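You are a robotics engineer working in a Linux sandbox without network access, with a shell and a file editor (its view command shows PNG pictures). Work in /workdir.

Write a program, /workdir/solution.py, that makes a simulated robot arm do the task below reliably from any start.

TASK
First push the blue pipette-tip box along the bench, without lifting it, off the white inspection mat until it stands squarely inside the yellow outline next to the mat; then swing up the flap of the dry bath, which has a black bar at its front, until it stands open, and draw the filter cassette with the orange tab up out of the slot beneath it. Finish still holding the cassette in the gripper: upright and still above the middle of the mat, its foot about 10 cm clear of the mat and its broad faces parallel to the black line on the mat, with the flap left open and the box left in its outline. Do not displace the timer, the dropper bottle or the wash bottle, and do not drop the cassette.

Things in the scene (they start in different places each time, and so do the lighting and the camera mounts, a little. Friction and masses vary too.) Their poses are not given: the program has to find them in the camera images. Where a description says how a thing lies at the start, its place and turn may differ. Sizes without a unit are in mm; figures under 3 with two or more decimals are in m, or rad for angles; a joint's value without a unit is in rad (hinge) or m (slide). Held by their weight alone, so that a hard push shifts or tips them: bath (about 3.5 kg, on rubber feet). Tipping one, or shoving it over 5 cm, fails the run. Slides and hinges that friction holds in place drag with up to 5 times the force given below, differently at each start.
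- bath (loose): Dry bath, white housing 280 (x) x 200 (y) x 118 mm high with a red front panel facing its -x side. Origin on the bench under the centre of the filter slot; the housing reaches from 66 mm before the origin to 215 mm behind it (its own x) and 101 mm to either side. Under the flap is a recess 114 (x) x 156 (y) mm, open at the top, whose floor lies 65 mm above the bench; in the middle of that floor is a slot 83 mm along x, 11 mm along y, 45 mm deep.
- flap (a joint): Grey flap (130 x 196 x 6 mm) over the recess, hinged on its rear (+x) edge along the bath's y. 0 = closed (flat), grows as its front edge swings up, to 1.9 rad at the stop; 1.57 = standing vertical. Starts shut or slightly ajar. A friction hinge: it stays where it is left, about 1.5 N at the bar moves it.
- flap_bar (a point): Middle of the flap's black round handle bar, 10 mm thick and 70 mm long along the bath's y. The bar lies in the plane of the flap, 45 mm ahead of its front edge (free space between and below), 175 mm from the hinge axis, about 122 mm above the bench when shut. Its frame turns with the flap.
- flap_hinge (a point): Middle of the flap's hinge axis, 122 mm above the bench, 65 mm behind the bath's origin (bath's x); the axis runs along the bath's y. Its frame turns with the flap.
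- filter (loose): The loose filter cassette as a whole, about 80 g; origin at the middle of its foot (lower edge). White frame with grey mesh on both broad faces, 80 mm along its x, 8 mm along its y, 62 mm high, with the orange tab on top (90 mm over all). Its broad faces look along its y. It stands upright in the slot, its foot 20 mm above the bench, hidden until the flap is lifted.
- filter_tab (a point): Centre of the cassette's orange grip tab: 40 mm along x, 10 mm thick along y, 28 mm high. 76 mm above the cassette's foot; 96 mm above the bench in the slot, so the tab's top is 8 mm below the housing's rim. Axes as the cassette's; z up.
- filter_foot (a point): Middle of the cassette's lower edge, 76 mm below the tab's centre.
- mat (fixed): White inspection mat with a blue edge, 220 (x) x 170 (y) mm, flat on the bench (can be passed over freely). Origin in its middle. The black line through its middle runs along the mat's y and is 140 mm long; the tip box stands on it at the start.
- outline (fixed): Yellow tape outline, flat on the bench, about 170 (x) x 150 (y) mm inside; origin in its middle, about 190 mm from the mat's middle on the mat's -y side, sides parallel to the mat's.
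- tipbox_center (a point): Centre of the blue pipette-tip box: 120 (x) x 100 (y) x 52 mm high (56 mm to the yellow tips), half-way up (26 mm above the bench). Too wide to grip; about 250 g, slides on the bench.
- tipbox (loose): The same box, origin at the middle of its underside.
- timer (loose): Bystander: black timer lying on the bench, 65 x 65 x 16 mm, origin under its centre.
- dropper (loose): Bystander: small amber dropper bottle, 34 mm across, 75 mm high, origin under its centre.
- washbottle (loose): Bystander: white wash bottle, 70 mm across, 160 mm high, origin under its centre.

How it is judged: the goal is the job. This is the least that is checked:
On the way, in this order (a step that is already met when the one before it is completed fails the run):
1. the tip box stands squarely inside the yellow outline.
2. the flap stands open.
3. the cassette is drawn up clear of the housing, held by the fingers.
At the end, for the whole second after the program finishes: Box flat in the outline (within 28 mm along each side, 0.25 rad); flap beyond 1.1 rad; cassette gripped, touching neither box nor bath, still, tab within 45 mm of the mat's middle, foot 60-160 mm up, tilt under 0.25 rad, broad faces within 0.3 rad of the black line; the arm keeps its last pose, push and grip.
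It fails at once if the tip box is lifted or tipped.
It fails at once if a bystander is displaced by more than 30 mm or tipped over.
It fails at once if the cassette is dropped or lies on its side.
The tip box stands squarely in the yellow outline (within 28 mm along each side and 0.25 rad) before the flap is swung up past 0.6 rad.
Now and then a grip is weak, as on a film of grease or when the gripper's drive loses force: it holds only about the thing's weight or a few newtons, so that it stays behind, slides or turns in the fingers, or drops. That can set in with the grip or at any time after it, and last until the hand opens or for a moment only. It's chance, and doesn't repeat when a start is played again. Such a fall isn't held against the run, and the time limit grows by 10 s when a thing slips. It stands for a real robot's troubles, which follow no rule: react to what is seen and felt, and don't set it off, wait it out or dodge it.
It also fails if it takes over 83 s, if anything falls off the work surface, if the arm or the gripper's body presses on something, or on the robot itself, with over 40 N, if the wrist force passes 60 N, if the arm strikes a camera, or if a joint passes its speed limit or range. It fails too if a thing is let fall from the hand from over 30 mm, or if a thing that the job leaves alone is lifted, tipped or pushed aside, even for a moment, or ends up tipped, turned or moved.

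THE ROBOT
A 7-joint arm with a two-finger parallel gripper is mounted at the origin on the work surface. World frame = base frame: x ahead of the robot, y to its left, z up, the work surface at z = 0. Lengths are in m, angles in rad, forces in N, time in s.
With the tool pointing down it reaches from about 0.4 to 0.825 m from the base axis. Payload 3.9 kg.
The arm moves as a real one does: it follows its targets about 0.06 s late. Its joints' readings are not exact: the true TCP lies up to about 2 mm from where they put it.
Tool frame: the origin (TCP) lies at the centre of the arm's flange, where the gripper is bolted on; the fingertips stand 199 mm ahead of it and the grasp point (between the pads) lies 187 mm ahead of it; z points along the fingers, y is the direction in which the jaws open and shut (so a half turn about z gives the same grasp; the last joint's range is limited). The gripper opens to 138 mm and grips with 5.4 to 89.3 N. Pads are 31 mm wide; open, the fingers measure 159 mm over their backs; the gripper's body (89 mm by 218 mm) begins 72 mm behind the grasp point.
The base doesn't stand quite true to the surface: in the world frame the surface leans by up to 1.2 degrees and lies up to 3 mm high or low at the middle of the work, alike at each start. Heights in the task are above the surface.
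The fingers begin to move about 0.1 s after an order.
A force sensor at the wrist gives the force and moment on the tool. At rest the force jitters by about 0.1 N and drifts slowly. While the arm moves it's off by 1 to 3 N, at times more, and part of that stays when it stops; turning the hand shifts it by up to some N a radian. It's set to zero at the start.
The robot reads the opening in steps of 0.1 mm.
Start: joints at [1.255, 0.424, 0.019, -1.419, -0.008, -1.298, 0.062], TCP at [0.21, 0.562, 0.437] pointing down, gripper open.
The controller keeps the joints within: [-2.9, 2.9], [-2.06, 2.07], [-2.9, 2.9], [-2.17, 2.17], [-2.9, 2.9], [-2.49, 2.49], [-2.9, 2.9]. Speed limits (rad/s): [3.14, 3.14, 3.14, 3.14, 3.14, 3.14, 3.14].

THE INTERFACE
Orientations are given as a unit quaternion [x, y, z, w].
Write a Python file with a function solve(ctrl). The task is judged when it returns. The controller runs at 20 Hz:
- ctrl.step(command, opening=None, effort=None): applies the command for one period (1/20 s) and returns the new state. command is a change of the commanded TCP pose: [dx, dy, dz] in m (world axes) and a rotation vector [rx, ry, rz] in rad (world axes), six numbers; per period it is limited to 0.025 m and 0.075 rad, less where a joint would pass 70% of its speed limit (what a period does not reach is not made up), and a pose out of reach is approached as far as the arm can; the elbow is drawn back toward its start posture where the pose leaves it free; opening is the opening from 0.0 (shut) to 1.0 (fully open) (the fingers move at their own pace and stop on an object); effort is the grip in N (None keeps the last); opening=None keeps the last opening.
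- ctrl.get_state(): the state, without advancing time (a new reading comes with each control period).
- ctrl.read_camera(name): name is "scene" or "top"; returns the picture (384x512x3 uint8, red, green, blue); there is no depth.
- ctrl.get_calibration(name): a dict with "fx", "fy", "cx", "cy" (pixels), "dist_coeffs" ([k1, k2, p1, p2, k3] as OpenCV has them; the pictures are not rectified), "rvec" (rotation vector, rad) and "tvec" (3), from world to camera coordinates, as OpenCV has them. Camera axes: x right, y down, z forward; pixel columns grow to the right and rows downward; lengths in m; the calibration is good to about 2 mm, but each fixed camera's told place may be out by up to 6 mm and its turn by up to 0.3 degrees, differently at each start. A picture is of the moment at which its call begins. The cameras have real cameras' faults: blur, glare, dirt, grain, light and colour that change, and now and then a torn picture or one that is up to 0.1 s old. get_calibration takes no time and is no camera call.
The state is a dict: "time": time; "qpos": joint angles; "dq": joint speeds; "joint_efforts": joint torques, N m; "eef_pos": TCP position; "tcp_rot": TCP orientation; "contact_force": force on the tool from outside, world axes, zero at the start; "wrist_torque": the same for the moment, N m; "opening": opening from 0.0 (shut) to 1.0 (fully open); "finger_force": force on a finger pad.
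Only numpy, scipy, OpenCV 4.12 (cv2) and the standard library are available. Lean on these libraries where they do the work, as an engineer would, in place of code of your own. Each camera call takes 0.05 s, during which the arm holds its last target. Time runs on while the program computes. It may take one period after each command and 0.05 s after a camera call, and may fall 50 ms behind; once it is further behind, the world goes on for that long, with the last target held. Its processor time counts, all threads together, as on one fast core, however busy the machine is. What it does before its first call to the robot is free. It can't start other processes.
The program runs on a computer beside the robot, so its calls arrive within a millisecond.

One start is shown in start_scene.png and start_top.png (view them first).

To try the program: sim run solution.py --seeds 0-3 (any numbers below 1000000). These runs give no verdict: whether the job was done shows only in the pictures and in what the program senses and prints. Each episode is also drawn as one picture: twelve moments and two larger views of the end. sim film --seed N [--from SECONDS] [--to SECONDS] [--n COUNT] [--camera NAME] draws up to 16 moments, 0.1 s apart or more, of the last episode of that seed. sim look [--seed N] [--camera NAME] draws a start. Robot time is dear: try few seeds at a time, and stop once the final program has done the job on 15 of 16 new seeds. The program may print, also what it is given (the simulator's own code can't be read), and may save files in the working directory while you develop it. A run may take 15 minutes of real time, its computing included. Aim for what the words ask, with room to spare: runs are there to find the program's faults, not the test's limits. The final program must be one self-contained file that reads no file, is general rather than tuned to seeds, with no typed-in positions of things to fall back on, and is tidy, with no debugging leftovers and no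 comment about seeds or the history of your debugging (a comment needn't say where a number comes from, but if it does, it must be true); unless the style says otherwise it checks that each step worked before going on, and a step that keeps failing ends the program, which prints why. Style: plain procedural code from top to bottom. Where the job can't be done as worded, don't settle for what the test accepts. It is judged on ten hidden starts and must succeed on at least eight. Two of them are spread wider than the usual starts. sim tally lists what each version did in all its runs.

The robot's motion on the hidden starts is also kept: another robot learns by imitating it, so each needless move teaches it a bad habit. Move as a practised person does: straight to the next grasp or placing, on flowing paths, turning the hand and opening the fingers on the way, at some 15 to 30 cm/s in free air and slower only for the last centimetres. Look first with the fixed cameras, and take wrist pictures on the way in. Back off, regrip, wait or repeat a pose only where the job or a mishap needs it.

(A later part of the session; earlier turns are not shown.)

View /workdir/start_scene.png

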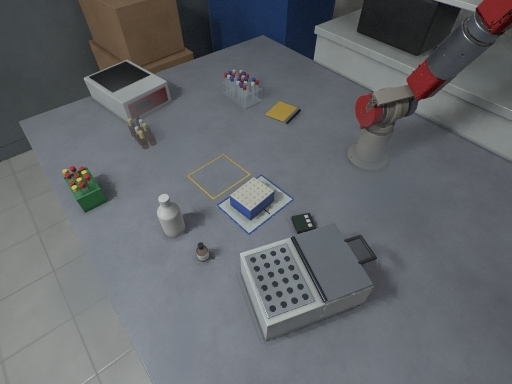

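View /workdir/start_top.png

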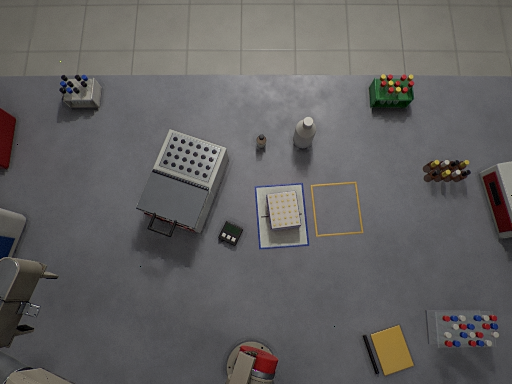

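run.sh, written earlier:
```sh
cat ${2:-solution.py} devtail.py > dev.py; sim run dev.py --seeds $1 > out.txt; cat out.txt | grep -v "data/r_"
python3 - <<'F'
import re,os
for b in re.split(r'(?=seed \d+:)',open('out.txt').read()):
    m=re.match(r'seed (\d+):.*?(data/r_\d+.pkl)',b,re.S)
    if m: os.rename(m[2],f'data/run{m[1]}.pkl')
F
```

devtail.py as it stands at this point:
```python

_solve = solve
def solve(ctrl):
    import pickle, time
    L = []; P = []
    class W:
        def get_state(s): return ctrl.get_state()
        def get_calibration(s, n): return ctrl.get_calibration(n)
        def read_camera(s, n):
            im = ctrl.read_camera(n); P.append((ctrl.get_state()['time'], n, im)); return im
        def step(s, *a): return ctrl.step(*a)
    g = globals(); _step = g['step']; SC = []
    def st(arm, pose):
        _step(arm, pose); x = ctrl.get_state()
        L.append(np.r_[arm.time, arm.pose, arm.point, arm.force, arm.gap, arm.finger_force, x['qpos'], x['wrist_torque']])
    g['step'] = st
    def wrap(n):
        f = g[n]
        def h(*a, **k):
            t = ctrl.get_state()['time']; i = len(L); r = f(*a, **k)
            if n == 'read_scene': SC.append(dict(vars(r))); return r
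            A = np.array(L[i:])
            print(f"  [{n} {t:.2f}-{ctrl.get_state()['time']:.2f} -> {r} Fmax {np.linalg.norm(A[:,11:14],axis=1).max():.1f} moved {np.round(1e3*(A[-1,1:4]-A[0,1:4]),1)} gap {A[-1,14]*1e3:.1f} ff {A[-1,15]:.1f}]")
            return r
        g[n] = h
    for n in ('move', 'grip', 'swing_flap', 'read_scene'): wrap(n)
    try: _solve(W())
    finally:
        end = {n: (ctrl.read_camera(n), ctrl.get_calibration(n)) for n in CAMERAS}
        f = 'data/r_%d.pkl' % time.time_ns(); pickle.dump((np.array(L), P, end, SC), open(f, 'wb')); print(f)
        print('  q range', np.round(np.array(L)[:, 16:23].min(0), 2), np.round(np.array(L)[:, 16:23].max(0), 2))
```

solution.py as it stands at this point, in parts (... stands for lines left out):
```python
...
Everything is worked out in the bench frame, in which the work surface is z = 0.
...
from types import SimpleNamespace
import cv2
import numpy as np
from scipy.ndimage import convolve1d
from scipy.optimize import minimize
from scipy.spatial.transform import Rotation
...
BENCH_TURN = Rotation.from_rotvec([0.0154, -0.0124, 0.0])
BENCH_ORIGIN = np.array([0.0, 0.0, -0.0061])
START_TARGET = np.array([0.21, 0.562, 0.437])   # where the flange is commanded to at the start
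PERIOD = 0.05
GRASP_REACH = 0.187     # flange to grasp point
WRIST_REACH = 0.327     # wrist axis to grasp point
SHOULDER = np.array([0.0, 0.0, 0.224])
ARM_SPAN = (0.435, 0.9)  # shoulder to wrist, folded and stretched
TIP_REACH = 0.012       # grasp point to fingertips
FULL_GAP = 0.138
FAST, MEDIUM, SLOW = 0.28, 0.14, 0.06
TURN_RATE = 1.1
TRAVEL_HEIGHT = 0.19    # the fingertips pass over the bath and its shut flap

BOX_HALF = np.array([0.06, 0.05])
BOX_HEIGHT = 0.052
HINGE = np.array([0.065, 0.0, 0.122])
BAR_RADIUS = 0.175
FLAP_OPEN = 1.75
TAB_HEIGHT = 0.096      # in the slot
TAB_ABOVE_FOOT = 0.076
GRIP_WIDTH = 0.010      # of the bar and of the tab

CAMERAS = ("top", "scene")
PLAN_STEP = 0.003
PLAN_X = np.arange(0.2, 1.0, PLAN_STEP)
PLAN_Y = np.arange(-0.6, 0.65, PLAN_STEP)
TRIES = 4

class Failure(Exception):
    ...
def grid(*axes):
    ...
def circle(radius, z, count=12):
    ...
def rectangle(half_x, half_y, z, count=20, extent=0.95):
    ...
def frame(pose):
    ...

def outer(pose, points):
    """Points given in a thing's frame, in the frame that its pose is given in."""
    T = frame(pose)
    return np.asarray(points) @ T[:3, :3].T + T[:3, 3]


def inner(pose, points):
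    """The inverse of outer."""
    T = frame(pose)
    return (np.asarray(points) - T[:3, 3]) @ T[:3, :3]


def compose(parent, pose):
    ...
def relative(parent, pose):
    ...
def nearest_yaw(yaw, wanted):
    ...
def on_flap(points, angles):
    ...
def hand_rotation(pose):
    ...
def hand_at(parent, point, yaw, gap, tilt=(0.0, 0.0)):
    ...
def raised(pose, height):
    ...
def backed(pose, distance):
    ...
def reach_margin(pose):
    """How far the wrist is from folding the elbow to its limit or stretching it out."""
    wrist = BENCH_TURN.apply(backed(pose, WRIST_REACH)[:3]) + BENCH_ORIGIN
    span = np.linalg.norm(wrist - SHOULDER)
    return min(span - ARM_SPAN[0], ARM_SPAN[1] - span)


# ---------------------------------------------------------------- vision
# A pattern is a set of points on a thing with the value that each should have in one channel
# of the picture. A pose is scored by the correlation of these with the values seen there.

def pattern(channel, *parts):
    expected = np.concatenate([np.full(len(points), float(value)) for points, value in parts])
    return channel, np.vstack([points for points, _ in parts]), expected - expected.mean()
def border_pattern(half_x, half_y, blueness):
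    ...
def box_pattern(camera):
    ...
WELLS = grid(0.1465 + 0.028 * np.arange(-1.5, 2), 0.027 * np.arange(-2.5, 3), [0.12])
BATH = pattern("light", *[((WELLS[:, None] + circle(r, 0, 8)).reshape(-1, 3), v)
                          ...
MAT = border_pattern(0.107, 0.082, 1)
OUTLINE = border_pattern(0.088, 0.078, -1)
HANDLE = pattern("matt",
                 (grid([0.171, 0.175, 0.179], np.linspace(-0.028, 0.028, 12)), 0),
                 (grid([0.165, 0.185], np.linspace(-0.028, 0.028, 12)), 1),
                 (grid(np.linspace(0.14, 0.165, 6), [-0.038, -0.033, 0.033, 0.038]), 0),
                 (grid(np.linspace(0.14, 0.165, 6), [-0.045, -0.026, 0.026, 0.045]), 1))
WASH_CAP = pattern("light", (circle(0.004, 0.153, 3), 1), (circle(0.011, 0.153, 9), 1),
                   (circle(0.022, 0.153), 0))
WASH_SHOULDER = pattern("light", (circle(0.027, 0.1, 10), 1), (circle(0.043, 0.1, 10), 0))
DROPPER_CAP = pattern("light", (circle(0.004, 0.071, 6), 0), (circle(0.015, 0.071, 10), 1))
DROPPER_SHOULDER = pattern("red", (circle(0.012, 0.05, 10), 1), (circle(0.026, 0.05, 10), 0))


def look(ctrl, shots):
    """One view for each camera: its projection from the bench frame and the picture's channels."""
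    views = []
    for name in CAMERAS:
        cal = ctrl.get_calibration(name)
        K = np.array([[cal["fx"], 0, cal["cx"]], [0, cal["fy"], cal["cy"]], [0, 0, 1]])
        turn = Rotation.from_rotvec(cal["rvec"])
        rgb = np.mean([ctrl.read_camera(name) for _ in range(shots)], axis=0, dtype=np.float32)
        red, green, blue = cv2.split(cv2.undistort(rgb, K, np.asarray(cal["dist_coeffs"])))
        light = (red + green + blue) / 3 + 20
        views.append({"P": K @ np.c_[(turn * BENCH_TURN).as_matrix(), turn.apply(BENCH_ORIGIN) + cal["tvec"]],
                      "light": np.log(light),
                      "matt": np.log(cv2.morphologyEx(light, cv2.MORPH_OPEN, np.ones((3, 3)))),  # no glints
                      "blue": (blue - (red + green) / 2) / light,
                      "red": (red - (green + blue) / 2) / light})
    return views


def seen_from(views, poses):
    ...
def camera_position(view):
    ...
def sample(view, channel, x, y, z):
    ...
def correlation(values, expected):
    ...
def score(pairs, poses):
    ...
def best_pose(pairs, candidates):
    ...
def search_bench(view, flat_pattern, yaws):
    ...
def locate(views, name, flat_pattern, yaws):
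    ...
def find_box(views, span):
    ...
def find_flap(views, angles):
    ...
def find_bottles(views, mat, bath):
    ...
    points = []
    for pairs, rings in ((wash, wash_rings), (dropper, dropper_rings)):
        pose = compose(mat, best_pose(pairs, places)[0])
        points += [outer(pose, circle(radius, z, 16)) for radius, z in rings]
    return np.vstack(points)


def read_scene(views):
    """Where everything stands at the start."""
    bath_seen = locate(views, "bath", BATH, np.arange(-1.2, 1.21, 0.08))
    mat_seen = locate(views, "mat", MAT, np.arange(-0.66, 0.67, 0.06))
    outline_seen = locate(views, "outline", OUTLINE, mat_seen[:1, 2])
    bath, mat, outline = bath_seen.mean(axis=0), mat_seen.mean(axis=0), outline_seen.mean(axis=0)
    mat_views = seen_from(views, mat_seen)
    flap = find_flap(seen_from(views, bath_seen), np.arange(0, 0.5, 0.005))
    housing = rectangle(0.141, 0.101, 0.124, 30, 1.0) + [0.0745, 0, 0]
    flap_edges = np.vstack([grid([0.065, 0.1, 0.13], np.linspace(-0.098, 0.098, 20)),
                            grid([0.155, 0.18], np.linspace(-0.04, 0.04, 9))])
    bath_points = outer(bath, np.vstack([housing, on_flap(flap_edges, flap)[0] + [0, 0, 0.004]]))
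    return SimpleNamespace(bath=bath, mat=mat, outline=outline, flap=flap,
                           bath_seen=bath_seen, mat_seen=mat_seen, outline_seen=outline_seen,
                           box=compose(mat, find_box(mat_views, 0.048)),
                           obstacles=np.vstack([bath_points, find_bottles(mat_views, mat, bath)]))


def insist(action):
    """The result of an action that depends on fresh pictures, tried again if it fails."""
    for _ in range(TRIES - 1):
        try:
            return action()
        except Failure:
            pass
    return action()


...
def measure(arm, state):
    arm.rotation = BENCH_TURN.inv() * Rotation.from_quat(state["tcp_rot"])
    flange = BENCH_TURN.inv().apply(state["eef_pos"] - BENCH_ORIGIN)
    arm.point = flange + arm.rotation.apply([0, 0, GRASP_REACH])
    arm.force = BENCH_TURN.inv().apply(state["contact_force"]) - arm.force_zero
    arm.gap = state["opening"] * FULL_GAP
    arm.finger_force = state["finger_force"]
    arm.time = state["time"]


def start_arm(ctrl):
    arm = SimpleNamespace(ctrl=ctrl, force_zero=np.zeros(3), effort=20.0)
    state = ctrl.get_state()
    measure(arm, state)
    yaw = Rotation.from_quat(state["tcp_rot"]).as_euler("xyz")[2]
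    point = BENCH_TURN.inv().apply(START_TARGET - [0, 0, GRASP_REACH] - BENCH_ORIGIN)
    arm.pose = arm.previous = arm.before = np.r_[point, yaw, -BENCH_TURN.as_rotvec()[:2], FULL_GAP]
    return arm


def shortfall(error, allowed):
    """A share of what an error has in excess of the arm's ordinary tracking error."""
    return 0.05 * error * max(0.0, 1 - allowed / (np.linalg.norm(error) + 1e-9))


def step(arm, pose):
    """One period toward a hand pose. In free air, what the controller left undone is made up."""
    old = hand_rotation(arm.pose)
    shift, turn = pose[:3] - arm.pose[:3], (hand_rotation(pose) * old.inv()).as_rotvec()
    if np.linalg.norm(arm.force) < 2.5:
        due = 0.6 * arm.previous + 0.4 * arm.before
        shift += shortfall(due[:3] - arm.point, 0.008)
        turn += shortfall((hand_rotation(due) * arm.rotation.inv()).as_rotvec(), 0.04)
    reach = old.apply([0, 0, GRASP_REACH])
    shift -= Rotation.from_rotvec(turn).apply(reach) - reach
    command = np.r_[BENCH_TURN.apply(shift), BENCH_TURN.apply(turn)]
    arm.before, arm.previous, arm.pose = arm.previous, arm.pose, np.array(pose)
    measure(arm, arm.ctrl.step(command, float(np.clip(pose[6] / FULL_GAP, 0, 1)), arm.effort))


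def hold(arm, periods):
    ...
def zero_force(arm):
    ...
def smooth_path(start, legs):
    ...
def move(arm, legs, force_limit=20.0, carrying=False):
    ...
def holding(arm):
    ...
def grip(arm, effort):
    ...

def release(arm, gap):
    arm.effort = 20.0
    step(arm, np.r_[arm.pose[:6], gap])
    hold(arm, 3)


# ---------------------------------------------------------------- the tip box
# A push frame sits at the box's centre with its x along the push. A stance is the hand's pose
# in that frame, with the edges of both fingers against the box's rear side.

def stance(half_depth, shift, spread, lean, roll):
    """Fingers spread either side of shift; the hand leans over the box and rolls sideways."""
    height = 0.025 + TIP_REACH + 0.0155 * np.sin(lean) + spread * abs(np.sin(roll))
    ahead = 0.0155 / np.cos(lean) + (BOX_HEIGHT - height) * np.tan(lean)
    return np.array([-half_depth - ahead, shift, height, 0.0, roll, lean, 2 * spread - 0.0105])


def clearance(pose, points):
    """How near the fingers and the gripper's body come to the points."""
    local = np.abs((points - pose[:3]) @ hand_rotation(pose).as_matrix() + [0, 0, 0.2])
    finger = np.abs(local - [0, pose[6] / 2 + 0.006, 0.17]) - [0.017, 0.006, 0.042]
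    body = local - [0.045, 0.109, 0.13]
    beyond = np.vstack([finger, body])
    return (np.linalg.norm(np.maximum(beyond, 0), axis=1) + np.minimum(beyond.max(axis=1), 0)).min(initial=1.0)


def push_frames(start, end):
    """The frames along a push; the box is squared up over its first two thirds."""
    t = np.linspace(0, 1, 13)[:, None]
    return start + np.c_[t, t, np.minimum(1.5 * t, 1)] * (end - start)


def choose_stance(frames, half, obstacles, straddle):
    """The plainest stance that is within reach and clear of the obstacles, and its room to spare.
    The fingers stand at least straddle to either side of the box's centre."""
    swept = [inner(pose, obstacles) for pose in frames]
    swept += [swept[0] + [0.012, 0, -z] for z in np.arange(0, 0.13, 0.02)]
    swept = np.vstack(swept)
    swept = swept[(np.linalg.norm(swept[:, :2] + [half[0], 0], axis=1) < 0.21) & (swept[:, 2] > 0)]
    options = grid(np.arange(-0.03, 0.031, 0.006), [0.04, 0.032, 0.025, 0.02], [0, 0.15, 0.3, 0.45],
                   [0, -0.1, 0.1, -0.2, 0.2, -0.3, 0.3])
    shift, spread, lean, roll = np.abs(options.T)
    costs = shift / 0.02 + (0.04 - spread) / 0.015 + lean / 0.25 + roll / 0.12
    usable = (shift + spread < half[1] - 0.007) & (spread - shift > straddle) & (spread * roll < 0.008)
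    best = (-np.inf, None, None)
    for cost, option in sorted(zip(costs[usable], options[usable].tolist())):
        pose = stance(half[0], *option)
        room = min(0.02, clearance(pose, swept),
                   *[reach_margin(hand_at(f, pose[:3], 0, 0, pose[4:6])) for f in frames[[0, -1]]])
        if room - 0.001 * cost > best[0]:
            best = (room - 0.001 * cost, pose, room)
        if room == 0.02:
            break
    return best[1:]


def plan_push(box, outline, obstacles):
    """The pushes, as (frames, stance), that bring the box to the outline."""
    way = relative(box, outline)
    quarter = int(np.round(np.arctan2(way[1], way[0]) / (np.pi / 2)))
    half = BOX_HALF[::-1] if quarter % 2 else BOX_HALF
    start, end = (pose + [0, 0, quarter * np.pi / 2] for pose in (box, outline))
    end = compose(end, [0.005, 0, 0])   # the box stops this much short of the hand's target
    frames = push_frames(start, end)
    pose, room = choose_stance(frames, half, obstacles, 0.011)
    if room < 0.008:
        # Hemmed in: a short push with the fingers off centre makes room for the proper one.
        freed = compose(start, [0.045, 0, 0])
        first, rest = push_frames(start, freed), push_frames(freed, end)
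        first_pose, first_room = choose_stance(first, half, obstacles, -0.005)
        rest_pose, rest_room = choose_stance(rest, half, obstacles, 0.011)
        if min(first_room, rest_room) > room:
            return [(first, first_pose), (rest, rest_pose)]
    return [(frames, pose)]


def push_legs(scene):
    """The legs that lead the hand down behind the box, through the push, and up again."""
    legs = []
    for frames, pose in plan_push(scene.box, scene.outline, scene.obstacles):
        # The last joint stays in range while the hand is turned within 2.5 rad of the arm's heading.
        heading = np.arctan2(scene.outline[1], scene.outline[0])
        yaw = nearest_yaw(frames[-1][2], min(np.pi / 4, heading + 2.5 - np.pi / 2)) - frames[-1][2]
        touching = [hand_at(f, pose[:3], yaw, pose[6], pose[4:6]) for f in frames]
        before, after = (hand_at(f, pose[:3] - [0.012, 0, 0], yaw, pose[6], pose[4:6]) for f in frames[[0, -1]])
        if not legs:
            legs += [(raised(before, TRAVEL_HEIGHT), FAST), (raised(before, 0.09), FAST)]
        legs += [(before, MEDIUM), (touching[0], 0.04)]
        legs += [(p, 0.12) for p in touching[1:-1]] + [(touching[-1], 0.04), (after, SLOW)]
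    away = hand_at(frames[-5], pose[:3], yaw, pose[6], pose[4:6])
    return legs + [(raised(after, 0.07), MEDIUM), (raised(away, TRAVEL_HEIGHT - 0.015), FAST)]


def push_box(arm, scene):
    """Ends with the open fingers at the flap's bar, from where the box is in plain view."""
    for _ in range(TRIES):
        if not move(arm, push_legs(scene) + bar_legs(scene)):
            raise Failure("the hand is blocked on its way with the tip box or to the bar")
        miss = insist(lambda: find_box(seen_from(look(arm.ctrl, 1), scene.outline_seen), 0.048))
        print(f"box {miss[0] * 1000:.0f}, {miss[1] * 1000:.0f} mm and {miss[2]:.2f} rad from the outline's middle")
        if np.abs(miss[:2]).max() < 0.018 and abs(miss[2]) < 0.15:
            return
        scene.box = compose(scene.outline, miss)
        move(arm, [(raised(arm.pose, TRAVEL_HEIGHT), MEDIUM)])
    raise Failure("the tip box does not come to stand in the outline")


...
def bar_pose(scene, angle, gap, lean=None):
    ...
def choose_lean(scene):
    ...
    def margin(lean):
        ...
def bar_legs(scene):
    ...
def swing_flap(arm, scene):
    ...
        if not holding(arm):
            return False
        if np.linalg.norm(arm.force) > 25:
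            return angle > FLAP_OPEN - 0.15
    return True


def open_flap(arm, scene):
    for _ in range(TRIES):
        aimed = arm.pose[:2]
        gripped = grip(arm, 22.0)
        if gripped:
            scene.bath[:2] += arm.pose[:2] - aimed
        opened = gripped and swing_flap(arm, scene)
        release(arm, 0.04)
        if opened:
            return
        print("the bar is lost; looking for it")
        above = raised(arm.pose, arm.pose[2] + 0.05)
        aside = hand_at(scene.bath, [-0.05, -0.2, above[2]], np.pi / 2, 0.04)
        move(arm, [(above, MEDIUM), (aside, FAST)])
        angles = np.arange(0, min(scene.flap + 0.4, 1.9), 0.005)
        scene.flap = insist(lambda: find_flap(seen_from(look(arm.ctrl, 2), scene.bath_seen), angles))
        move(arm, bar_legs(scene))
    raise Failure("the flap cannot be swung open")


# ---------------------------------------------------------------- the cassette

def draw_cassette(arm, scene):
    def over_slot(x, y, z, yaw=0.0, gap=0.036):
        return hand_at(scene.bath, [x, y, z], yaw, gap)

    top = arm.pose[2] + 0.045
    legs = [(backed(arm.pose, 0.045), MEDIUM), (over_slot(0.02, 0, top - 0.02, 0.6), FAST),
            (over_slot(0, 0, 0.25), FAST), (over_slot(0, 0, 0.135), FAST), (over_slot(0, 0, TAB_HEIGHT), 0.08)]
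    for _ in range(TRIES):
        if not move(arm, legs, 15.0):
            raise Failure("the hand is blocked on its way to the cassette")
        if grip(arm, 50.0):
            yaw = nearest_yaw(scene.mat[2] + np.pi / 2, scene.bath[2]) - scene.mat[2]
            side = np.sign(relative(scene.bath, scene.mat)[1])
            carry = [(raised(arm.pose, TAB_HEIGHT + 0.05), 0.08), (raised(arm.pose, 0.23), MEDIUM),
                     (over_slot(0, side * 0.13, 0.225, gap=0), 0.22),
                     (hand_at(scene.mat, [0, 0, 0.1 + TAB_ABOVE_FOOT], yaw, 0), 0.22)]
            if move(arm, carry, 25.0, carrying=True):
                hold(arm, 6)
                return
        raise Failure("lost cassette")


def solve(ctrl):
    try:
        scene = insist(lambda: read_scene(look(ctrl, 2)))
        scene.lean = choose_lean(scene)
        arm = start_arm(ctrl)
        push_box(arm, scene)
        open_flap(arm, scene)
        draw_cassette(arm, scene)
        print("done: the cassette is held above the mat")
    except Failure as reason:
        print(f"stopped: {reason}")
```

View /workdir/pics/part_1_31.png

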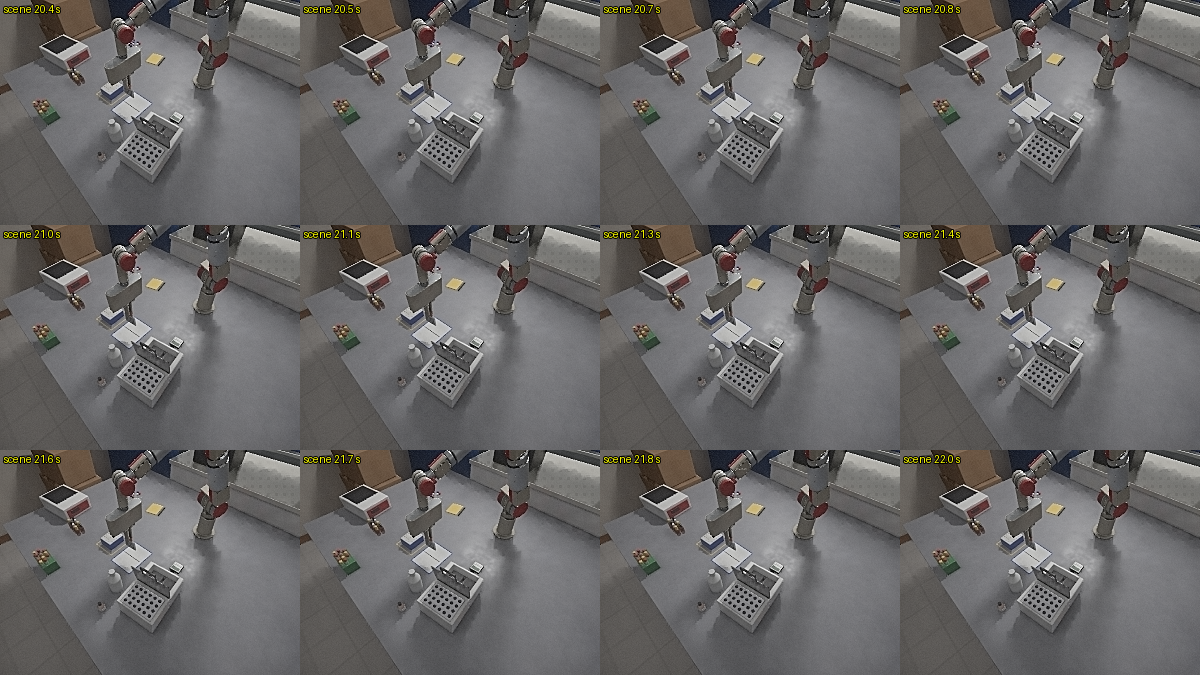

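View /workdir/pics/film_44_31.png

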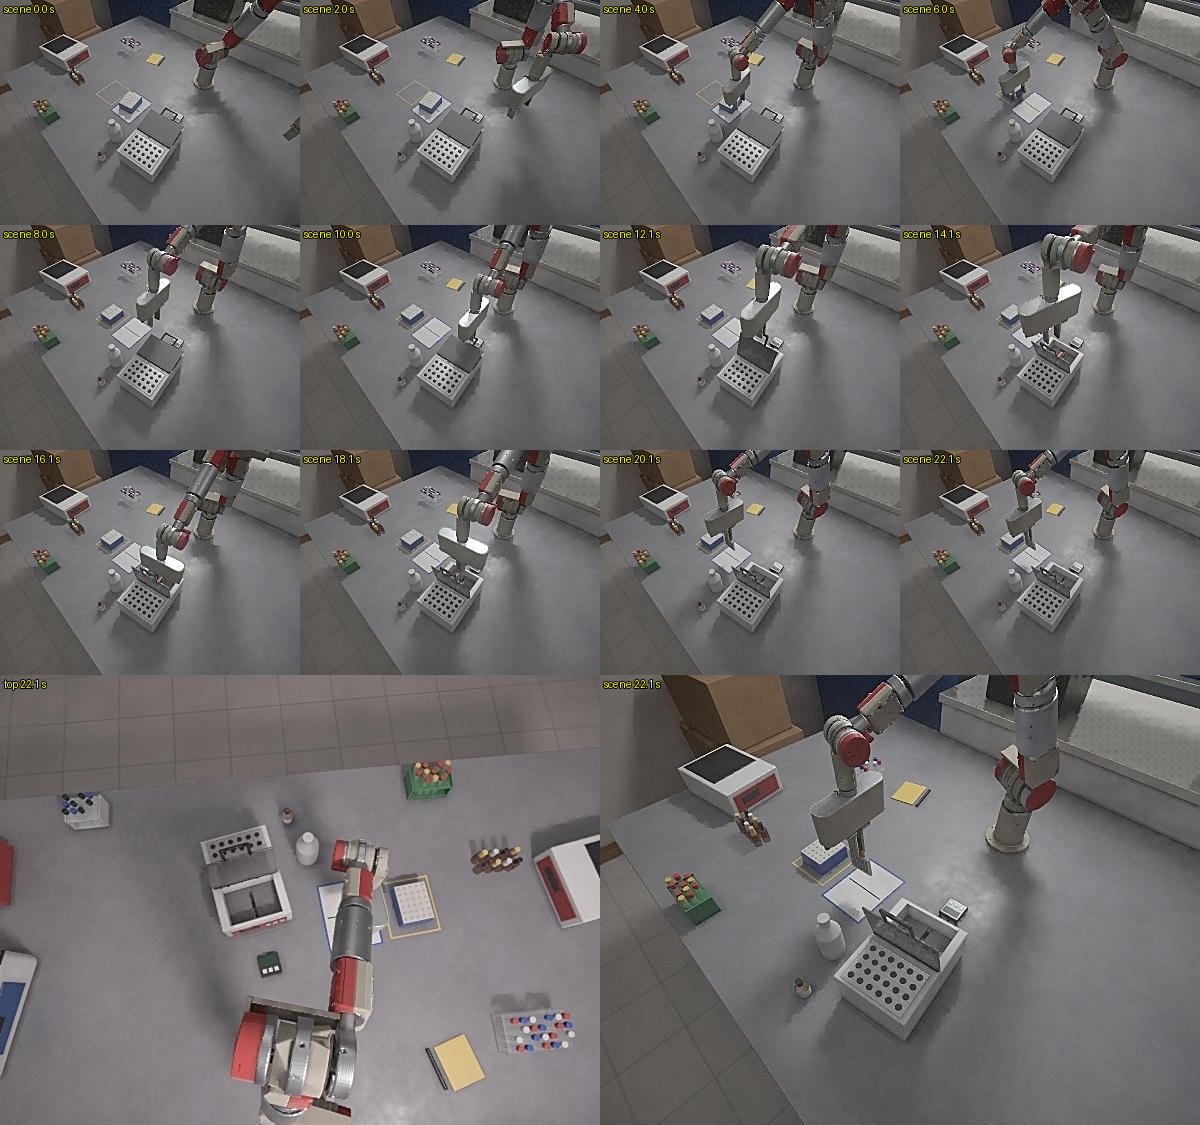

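```bash
cd /workdir; python3 - <<'E'
s=open('solution.py').read()
s=s.replace("[0.005, 0, 0])   # the box stops this much short","[0.004, 0, 0])   # the box stops about this far short")
s=s.replace('''GRIP_WIDTH = 0.010      # of the bar and of the tab
''','''BAR_WIDTH = TAB_WIDTH = 0.010
CASSETTE_WIDTH = 0.080
FOOT_HEIGHT = 0.10      # above the mat at the end
''')
# vision additions
s=s.replace('''

def look(ctrl, shots):''','''TAB_IN_SLOT = pattern("red", (grid(np.linspace(-0.016, 0.016, 9), [0], [0.1, 0.105, 0.11]), 1),
                      (grid(np.linspace(-0.016, 0.016, 9), [-0.022, 0.022], [0.11]), 0))
# The cassette lying flat: origin under the middle of its frame, x toward the tab.
LYING_TAB = pattern("red", (rectangle(0.008, 0.014, 0.01, 4) + [0.045, 0, 0], 1),
                    (rectangle(0.021, 0.027, 0.005, 4) + [0.045, 0, 0], 0))
LYING_FRAME = pattern("light", (rectangle(0.028, 0.037, 0.008, 8), 1), (rectangle(0.02, 0.028, 0.008, 8), 0))


def look(ctrl, shots):''',1).replace("(circle(0.026, 0.05, 10), 0))\n\n\nTAB","(circle(0.026, 0.05, 10), 0))\nTAB")
a=s.index('def read_scene');b=s.index('def insist')
s=s[:a]+'''def find_lying_cassette(views, scene):
    """The pose of the cassette if it lies flat on the bench around the mat."""
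    mat_views = seen_from(views, scene.mat_seen)
    tabs = grid(np.arange(-0.3, 0.3, 0.006), np.arange(-0.15, 0.5, 0.006), [0])
    redness = score([(view, TAB_SPOT) for view in mat_views], tabs)
    candidates = np.array([compose([*tab[:2], yaw], [-0.045, 0, 0]) for tab in tabs[np.argsort(redness)[-60:]]
                           for yaw in np.arange(-np.pi, np.pi, 0.2)])
    pose, quality = best_pose([(view, part) for view in mat_views for part in (LYING_TAB, LYING_FRAME)], candidates)
    print("lying", pose, quality)
    if quality < 0.45:
        raise Failure("the cassette is neither in its slot nor seen lying flat on the bench")
    return compose(scene.mat, pose)


def read_scene(views):
    """Where everything stands at the start. What each camera sees is kept as ..._seen."""
    bath_seen = locate(views, "bath", BATH, np.arange(-1.2, 1.21, 0.08))
    mat_seen = locate(views, "mat", MAT, np.arange(-0.66, 0.67, 0.06))
    outline_seen = locate(views, "outline", OUTLINE, mat_seen[:1, 2])
    bath, mat, outline = bath_seen.mean(axis=0), mat_seen.mean(axis=0), outline_seen.mean(axis=0)
    mat_views = seen_from(views, mat_seen)
    return SimpleNamespace(bath=bath, mat=mat, outline=outline,
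                           bath_seen=bath_seen, mat_seen=mat_seen, outline_seen=outline_seen,
                           flap=find_flap(seen_from(views, bath_seen), np.arange(0, 0.5, 0.005)),
                           box=compose(mat, find_box(mat_views, 0.048)),
                           bottles=find_bottles(mat_views, mat, bath))


def obstacles(scene):
    """Points on the upper edges of the bath, on its flap and on the bottles."""
    housing = rectangle(0.141, 0.101, 0.124, 30, 1.0) + [0.0745, 0, 0]
    flap = np.vstack([grid([0.065, 0.1, 0.13], np.linspace(-0.098, 0.098, 20)),
                      grid([0.155, 0.18], np.linspace(-0.04, 0.04, 9))])
    bath = np.vstack([housing, on_flap(flap, scene.flap)[0] + [0, 0, 0.004]])
    return np.vstack([outer(scene.bath, bath), scene.bottles])


'''+s[b:]
s=s.replace("# The cassette lying flat:","TAB_SPOT = pattern(\"red\", (circle(0.009, 0.01, 6), 1), (circle(0.032, 0.005, 8), 0))\n# The cassette lying flat:")
s=s.replace("scene.outline, scene.obstacles)","scene.outline, obstacles(scene))")
a=s.index('def choose_stance');b=s.index('def push_legs')
s=s[:a]+s[a:b].replace("half, obstacles,","half, points,").replace("inner(pose, obstacles)","inner(pose, points)").replace("outline, obstacles)","outline, points)").replace("clear of the obstacles","clear of the points")+s[b:]
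# clearance moves to geometry
a=s.index('def clearance');b=s.index('def push_frames');cl=s[a:b];s=s[:a]+s[b:]
s=s.replace('# ---------------------------------------------------------------- vision',cl+'''def path_room(poses, points):
    """The least clearance and reach margin on straight lines through hand poses."""
    between = np.vstack([np.linspace(a, b, 6) for a, b in zip(poses, poses[1:])])
    return min(min(clearance(pose, points), reach_margin(pose)) for pose in between)


# ---------------------------------------------------------------- vision''')
a=s.index('def move(');b=s.index('# ---------------------------------------------------------------- the tip box')
s=s[:a]+'''def move(arm, legs, force_limit=20.0):
    """Follow the legs. If the hand is blocked, it eases off and False is returned."""
    for pose in smooth_path(arm.pose, legs):
        step(arm, pose)
        if np.linalg.norm(arm.force) > force_limit:
            step(arm, arm.before)
            return False
    return True


def travel(arm, legs, where):
    if not move(arm, legs):
        raise Failure(f"the hand is blocked on its way {where}")


def touch_down(arm, height):
    """Lower the hand slowly, until it meets something or is down at the height."""
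    zero_force(arm)
    move(arm, [(raised(arm.pose, height), 0.025)], 3.5)


def holding(arm):
    return abs(arm.gap - arm.width) < 0.0045


def firm(arm):
    return holding(arm) and arm.finger_force > 0.5 * arm.effort


def grip(arm, width, effort):
    """Close gently on a thing of this width, giving way to the finger that touches first,
    then squeeze. Returns whether it is firmly held."""
    zero_force(arm)
    jaws = hand_rotation(arm.pose).apply([0, 1, 0])
    arm.width, arm.effort, arm.slipped = width, 8.0, False
    shut = width - 0.01
    for _ in range(30):
        side = arm.force @ jaws
        pose = arm.pose.copy()
        pose[6] = max(pose[6] - 0.005, shut)
        if abs(side) > 1.5:
            pose[:3] += jaws * np.clip(0.00012 * side, -0.0012, 0.0012)
        elif pose[6] == shut and arm.gap < width + 0.0015:
            break
        step(arm, pose)
    arm.effort = effort
    step(arm, np.r_[arm.pose[:6], 0.0])
    for _ in range(4):
        hold(arm, 1)
        if firm(arm):
            return True
    return False


def release(arm, gap):
    arm.effort = 20.0
    step(arm, np.r_[arm.pose[:6], gap])
    hold(arm, 3)


'''+s[b:]
s=s.replace("effort=20.0)\n    state","effort=20.0, width=0.0, slipped=False)\n    state")
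s=s.replace('''        if not move(arm, push_legs(scene) + bar_legs(scene)):
            raise Failure("the hand is blocked on its way with the tip box or to the bar")
''','''        travel(arm, push_legs(scene) + bar_legs(scene), "with the tip box or to the bar")
''')
s=s.replace('''        if np.abs(miss[:2]).max() < 0.018 and abs(miss[2]) < 0.15:
            return
        scene.box = compose(scene.outline, miss)
        move(arm, [(raised(arm.pose, TRAVEL_HEIGHT), MEDIUM)])
''','''        scene.box = compose(scene.outline, miss)
        if np.abs(miss[:2]).max() < 0.018 and abs(miss[2]) < 0.15:
            return
        travel(arm, [(backed(arm.pose, 0.07), MEDIUM)], "back from the bar")
''')
a=s.index('def open_flap')
s=s[:a]+'''def open_flap(arm, scene):
    for _ in range(TRIES):
        aimed = arm.pose[:2]
        gripped = grip(arm, BAR_WIDTH, 22.0)
        if gripped:
            scene.bath[:2] += arm.pose[:2] - aimed
        opened = gripped and swing_flap(arm, scene)
        weak = not gripped and holding(arm)
        release(arm, 0.038)
        if opened:
            return
        if weak:
            print("the grip on the bar is weak; gripping again")
            continue
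        print("the bar is lost; looking for it")
        above = backed(arm.pose, 0.05)
        aside = hand_at(scene.bath, [-0.03, -0.2, max(above[2], TRAVEL_HEIGHT)], np.pi / 2, 0.038)
        travel(arm, [(above, MEDIUM), (aside, FAST)], "aside from the flap")
        angles = np.arange(0, min(scene.flap + 0.3, 1.9), 0.005)
        scene.flap = insist(lambda: find_flap(seen_from(look(arm.ctrl, 2), scene.bath_seen), angles))
        travel(arm, bar_legs(scene), "to the bar")
    raise Failure("the flap cannot be swung open")


# ---------------------------------------------------------------- the cassette

def over_slot(scene, y, z, gap):
    return hand_at(scene.bath, [0, y, z], 0.0, gap)


def beside_bath(scene, gap):
    """Out of the flap's way on the mat's side, high enough for the cassette to pass the rim."""
    return over_slot(scene, 0.13 * np.sign(relative(scene.bath, scene.mat)[1]), CARRY_HEIGHT, gap)


def over_mat(scene, x, foot_height):
    """Holding the cassette by its tab, with the broad faces along the black line."""
    yaw = nearest_yaw(np.pi / 2, scene.bath[2] - scene.mat[2])
    return hand_at(scene.mat, [x, 0, foot_height + TAB_ABOVE_FOOT], yaw, 0.0)


def carry(arm, legs, firm_below=0.0):
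    """Follow the legs with the cassette, giving way sideways where it rubs, and come to rest.
    Returns False at once if it is lost, or if the grip weakens below the height firm_below."""
    path = smooth_path(arm.pose, legs)
    offset = np.zeros(7)
    for pose in [*path, *[path[-1]] * 6]:
        offset[:2] += 0.00015 * excess(arm.force[:2], 2.0)
        step(arm, pose + offset)
        arm.slipped |= not firm(arm)
        if not holding(arm) or (arm.slipped and pose[2] < firm_below):
            return False
        if np.linalg.norm(arm.force) > 25:
            raise Failure("the cassette catches on something")
    return True


def lift_by_tab(arm, guide_height, gap, legs):
    """Grip the tab between the open fingers, lift, and carry on along the legs. As long as the
    foot is less than guide_height up, a cassette that slips still stands and is gripped again."""
    for _ in range(TRIES):
        gripped = grip(arm, TAB_WIDTH, 50.0)
        start = arm.pose
        lift = [(raised(start, start[2] + 0.05), 0.08)]
        if gripped and carry(arm, lift + legs, start[2] + guide_height - 0.005):
            return
        if arm.pose[2] > start[2] + guide_height + 0.03:
            return
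        print("the grip on the tab fails; gripping again")
        if gripped and holding(arm):
            touch_down(arm, start[2])
        release(arm, gap)
        if gripped:
            travel(arm, [(np.r_[start[:6], gap], 0.08)], "back to the tab")
    raise Failure("the cassette's tab cannot be gripped")


def draw_from_slot(arm, scene, approach):
    down = [(over_slot(scene, 0, z, 0.036), speed) for z, speed in ((0.25, FAST), (0.135, FAST), (TAB_HEIGHT, 0.08))]
    travel(arm, approach + down, "to the cassette")
    lift_by_tab(arm, 0.045, 0.036, [(over_slot(scene, 0, CARRY_HEIGHT, 0), MEDIUM), (beside_bath(scene, 0), 0.22),
                                    (over_mat(scene, 0, FOOT_HEIGHT), 0.22)])


def regrip_on_mat(arm, scene):
    """Stand the cassette on the mat, where the barely opened fingers keep it from toppling."""
    points = obstacles(scene)
    spots = [over_mat(scene, x, 0.0) for x in (0.0, -0.03, 0.03, -0.06)]
    spot = max(spots, key=lambda pose: min(0.015, path_room([arm.pose, pose], points)))
    if not carry(arm, [(raised(spot, spot[2] + 0.03), MEDIUM)]):
        return
    touch_down(arm, spot[2] - 0.003)
    release(arm, 0.019)
    travel(arm, [(np.r_[spot[:6], 0.019], SLOW)], "down the tab")
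    lift_by_tab(arm, 0.01, 0.019, [(over_mat(scene, 0, FOOT_HEIGHT), MEDIUM)])


def edge_grasp(lying, lean, yaw, gap):
    """The fingers at the edges of the lying cassette, the hand leaning toward the tab."""
    height = TIP_REACH * np.cos(lean) + 0.0155 * abs(np.sin(lean))
    return hand_at(lying, [0.005, 0, height], yaw - lying[2], gap, (0.0, lean))


def plan_pick_up(scene, lying):
    """The poses that lead to a grasp of the lying cassette, those that stand it upright over
    the mat (if that grasp allows it), and those that lay it on the mat to be grasped anew."""
    points = np.vstack([obstacles(scene), outer(scene.box, rectangle(*BOX_HALF, 0.056, 12, 1.0))])
    heading = np.arctan2(lying[1], lying[0])
    laid = compose(scene.mat, [0, 0.01, -np.pi / 2])
    near = nearest_yaw(lying[2], heading)
    for must_stand in (True, False):
        for lean in (0.8, 0.65, 0.95) if must_stand else (0.0, 0.4, -0.4, 0.8):
            for yaw in (y for y in (near, near - np.pi, near + np.pi) if abs(y - heading) < 2.3):
                sense = np.round(np.cos(yaw - lying[2]))
                grasp = edge_grasp(lying, lean, yaw, 0.104)
                way_in = [raised(grasp, CARRY_HEIGHT), raised(grasp, 0.06), raised(grasp, grasp[2] + 0.012)]
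                stood = hand_at(scene.mat, [-sense * (grasp[2] - 0.004), 0, FOOT_HEIGHT + 0.036], 0.0, 0.0,
                                (0.0, sense * (lean - np.pi / 2)))
                down = edge_grasp(laid, lean, scene.mat[2] - sense * np.pi / 2, 0.0)
                up = np.r_[raised(grasp, TRAVEL_HEIGHT)[:6], 0.0]
                stand = [up, raised(stood, TRAVEL_HEIGHT), stood] if must_stand else []
                lay = [raised(down, TRAVEL_HEIGHT), raised(down, down[2] + 0.02)]
                if path_room(way_in + [grasp] + (stand or [up] + lay), points) > 0.005:
                    return way_in, stand, lay if must_stand else [up] + lay
    raise Failure("the fallen cassette lies where the hand cannot grasp it")


def fetch_fallen(arm, scene):
    """Move out of the cameras' way, find the lost cassette and take it up again."""
    aside = hand_at(scene.outline, [0.03, -0.04, CARRY_HEIGHT], arm.pose[3] - scene.outline[2], 0.104)
    legs = [(raised(arm.pose, CARRY_HEIGHT), FAST)]
    if abs(inner(scene.bath, arm.pose[:3])[1]) < 0.1:
        legs.append((beside_bath(scene, 0.036), FAST))
    travel(arm, legs + [(aside, FAST)], "aside")
    views = look(arm.ctrl, 2)
    slot = score([(seen_from(views, scene.bath_seen)[0], TAB_IN_SLOT)], np.zeros(3))[0]
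    print("slot", slot)
    if slot > 0.6:
        draw_from_slot(arm, scene, [(beside_bath(scene, 0.036), FAST)])
        return
    way_in, stand, lay = plan_pick_up(scene, find_lying_cassette(views, scene))
    travel(arm, list(zip(way_in, (FAST, FAST, SLOW))), "to the fallen cassette")
    touch_down(arm, arm.pose[2] - 0.018)
    step(arm, raised(arm.pose, arm.point[2] + 0.0015))
    if grip(arm, CASSETTE_WIDTH, 60.0):
        if stand and carry(arm, [(pose, MEDIUM) for pose in stand]) and not arm.slipped:
            return
        if holding(arm) and carry(arm, [(pose, MEDIUM) for pose in lay]):
            touch_down(arm, arm.pose[2] - 0.022)
    release(arm, 0.104)


def hold_cassette(arm, scene):
    above_bar = backed(bar_pose(scene, FLAP_OPEN, 0.038), 0.045)
    turning = hand_at(scene.bath, [0.02, 0, above_bar[2] - 0.02], 0.6, 0.036)
    draw_from_slot(arm, scene, [(above_bar, MEDIUM), (turning, FAST)])
    for _ in range(TRIES):
        if not holding(arm):
            print("the cassette is not in the fingers; looking for it")
            fetch_fallen(arm, scene)
        elif arm.slipped:
            print("the grip has weakened; gripping anew on the mat")
            regrip_on_mat(arm, scene)
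        else:
            return
    if arm.slipped or not holding(arm):
        raise Failure("the cassette does not stay in the fingers")


def solve(ctrl):
    try:
        scene = insist(lambda: read_scene(look(ctrl, 2)))
        scene.lean = choose_lean(scene)
        arm = start_arm(ctrl)
        push_box(arm, scene)
        open_flap(arm, scene)
        hold_cassette(arm, scene)
        print("done: the cassette is held above the mat")
    except Failure as reason:
        print(f"stopped: {reason}")
'''
a=s.index('def shortfall');b=s.index('def step(')
s=s[:a]+'''def excess(vector, allowed):
    """The part of a vector by which it is longer than allowed."""
    return vector * max(0.0, 1 - allowed / (np.linalg.norm(vector) + 1e-9))


'''+s[b:]
s=s.replace("+= shortfall(","+= 0.05 * excess(").replace("    arm.time = state[\"time\"]\n","")
s=s.replace("\nBOX_HALF =","CARRY_HEIGHT = 0.235    # the cassette's foot passes over the bath's rim\n\nBOX_HALF =")
open('solution.py','w').write(s)

t=open('devtail.py').read()
t=t.replace("arm.time","x['time']").replace("('move', 'grip',","('move', 'carry', 'grip',")
t=t.replace("        def step(s, *a): return ctrl.step(*a)\n",'''        def step(s, c, o, e):
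            arm = ARM[0] if ARM else None
            if FAULT and arm is not None and FS[0] == 0 and eval(FAULT[1]): FS[0] = 1; print('  INJECT', FAULT, ctrl.get_state()['time'])
            if FS[0] > 0:
                FS[0] += 1
                if FAULT[0] == 'drop':
                    o = max(o, .025 / .138)
                    if FS[0] > 5: FS[0] = -1
                elif o > .11: FS[0] = -1
                else: e = 5.4
            return ctrl.step(c, o, e)
''').replace("L = []; P = []","L = []; P = []; ARM = []; FS = [0]").replace("        _step(arm, pose);","        ARM[:] = [arm]; _step(arm, pose);")
open('devtail.py','w').write(t)
r=open('run.sh').read().replace("cat ${2:-solution.py} devtail.py > dev.py;",'cat solution.py devtail.py > dev.py; echo "FAULT = ${2:-None}" >> dev.py;').replace('grep -v "data/r_"','grep -v "data/r_\\|printed:"');open('run.sh','w').write(r)
E
bash run.sh 2-3 "('drop','arm.effort==50 and arm.pose[2]>.16 and arm.pose[1]<-.02')"
```

```text
seed 2: ran (24.05 s, 0.5 s of it while the program computed)
  peaks (forces smoothed over 0.04 s; joint_speed as a share of its limit): {'wrist_N': 8.85, 'joint_speed': 0.36}
      [move 0.59-9.99 -> True Fmax 4.9 moved [ 245.5 -231.6 -126.3] gap 38.0 ff 0.0]
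    box -0, 5 mm and 0.01 rad from the outline's middle
      [grip 10.09-10.69 -> True Fmax 2.3 moved [0. 0. 0.] gap 8.7 ff 21.6]
      [swing_flap 10.69-13.44 -> True Fmax 8.5 moved [209.7 -32.5 159.1] gap 8.7 ff 22.2]
      [move 13.64-16.79 -> True Fmax 2.7 moved [-100.9   15.7 -181.9] gap 36.0 ff 0.0]
      [grip 16.79-17.44 -> True Fmax 3.1 moved [-0.  -0.3  0. ] gap 9.8 ff 50.0]
      INJECT ('drop', 'arm.effort==50 and arm.pose[2]>.16 and arm.pose[1]<-.02') 20.4417
      [carry 17.44-20.59 -> False Fmax 3.2 moved [  21.6 -362.3   96.5] gap 15.7 ff 0.0]
    the cassette is not in the fingers; looking for it
      [move 20.59-22.34 -> True Fmax 7.0 moved [  44.4 -323.3   42.2] gap 103.2 ff 0.0]
    slot -0.29841002307858744
    lying [-0.03689335 -0.14934991  1.57417343] 0.5080201824134917
    stopped: the fallen cassette lies where the hand cannot grasp it
      q range [-0.47  0.22 -0.27 -1.8  -0.06 -1.64 -2.  ] [ 1.25  0.72  0.11 -0.84  0.15 -0.71  1.05]
seed 3: ran (32.52 s, 0.42 s of it while the program computed)
  peaks (forces smoothed over 0.04 s; joint_speed as a share of its limit): {'wrist_N': 6.44, 'joint_speed': 0.43}
      [move 0.57-8.97 -> True Fmax 5.2 moved [ 289.1 -345.3 -112.3] gap 38.0 ff 0.0]
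    box -1, -2 mm and 0.02 rad from the outline's middle
      [grip 9.07-9.68 -> True Fmax 0.7 moved [0. 0. 0.] gap 9.3 ff 22.0]
      [swing_flap 9.68-12.32 -> True Fmax 7.1 moved [210.6  -9.7 147.5] gap 8.7 ff 22.1]
      [move 12.53-15.68 -> True Fmax 2.2 moved [-101.6    4.4 -184.3] gap 36.0 ff 0.0]
      [grip 15.68-16.27 -> True Fmax 1.0 moved [0. 0. 0.] gap 9.8 ff 50.0]
      INJECT ('drop', 'arm.effort==50 and arm.pose[2]>.16 and arm.pose[1]<-.02') 19.325
      [carry 16.27-19.48 -> False Fmax 3.1 moved [ -72.9 -249.1   90.8] gap 15.7 ff 0.0]
    the cassette is not in the fingers; looking for it
      [move 19.48-20.98 -> True Fmax 5.0 moved [  11.7 -252.9   47.9] gap 102.8 ff 0.0]
    slot 0.029468390878089314
    lying [ 0.06767961 -0.01816673 -1.68552557] 0.9696480883647661
      [move 21.23-25.32 -> True Fmax 2.7 moved [  39.8  201.  -203.5] gap 104.0 ff 0.0]
      [move 25.43-26.27 -> False Fmax 5.7 moved [  0.    0.  -12.5] gap 104.0 ff 3.0]
      [grip 26.32-27.07 -> True Fmax 5.9 moved [-2.   0.3  0. ] gap 79.0 ff 60.3]
      [carry 27.07-31.12 -> True Fmax 8.1 moved [-46.7  25.6 116.1] gap 79.0 ff 60.0]
    done: the cassette is held above the mat
      q range [-0.84  0.24 -0.3  -1.84 -0.07 -1.98 -2.22] [ 1.25  0.92  0.53 -0.8   0.59 -0.75  1.18]
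seed 2 drawn, picture: /workdir/pics/film_46_2.png
seed 3 drawn, picture: /workdir/pics/film_46_3.png
2 run
```

View /workdir/pics/film_46_2.png

View /workdir/pics/film_46_3.png

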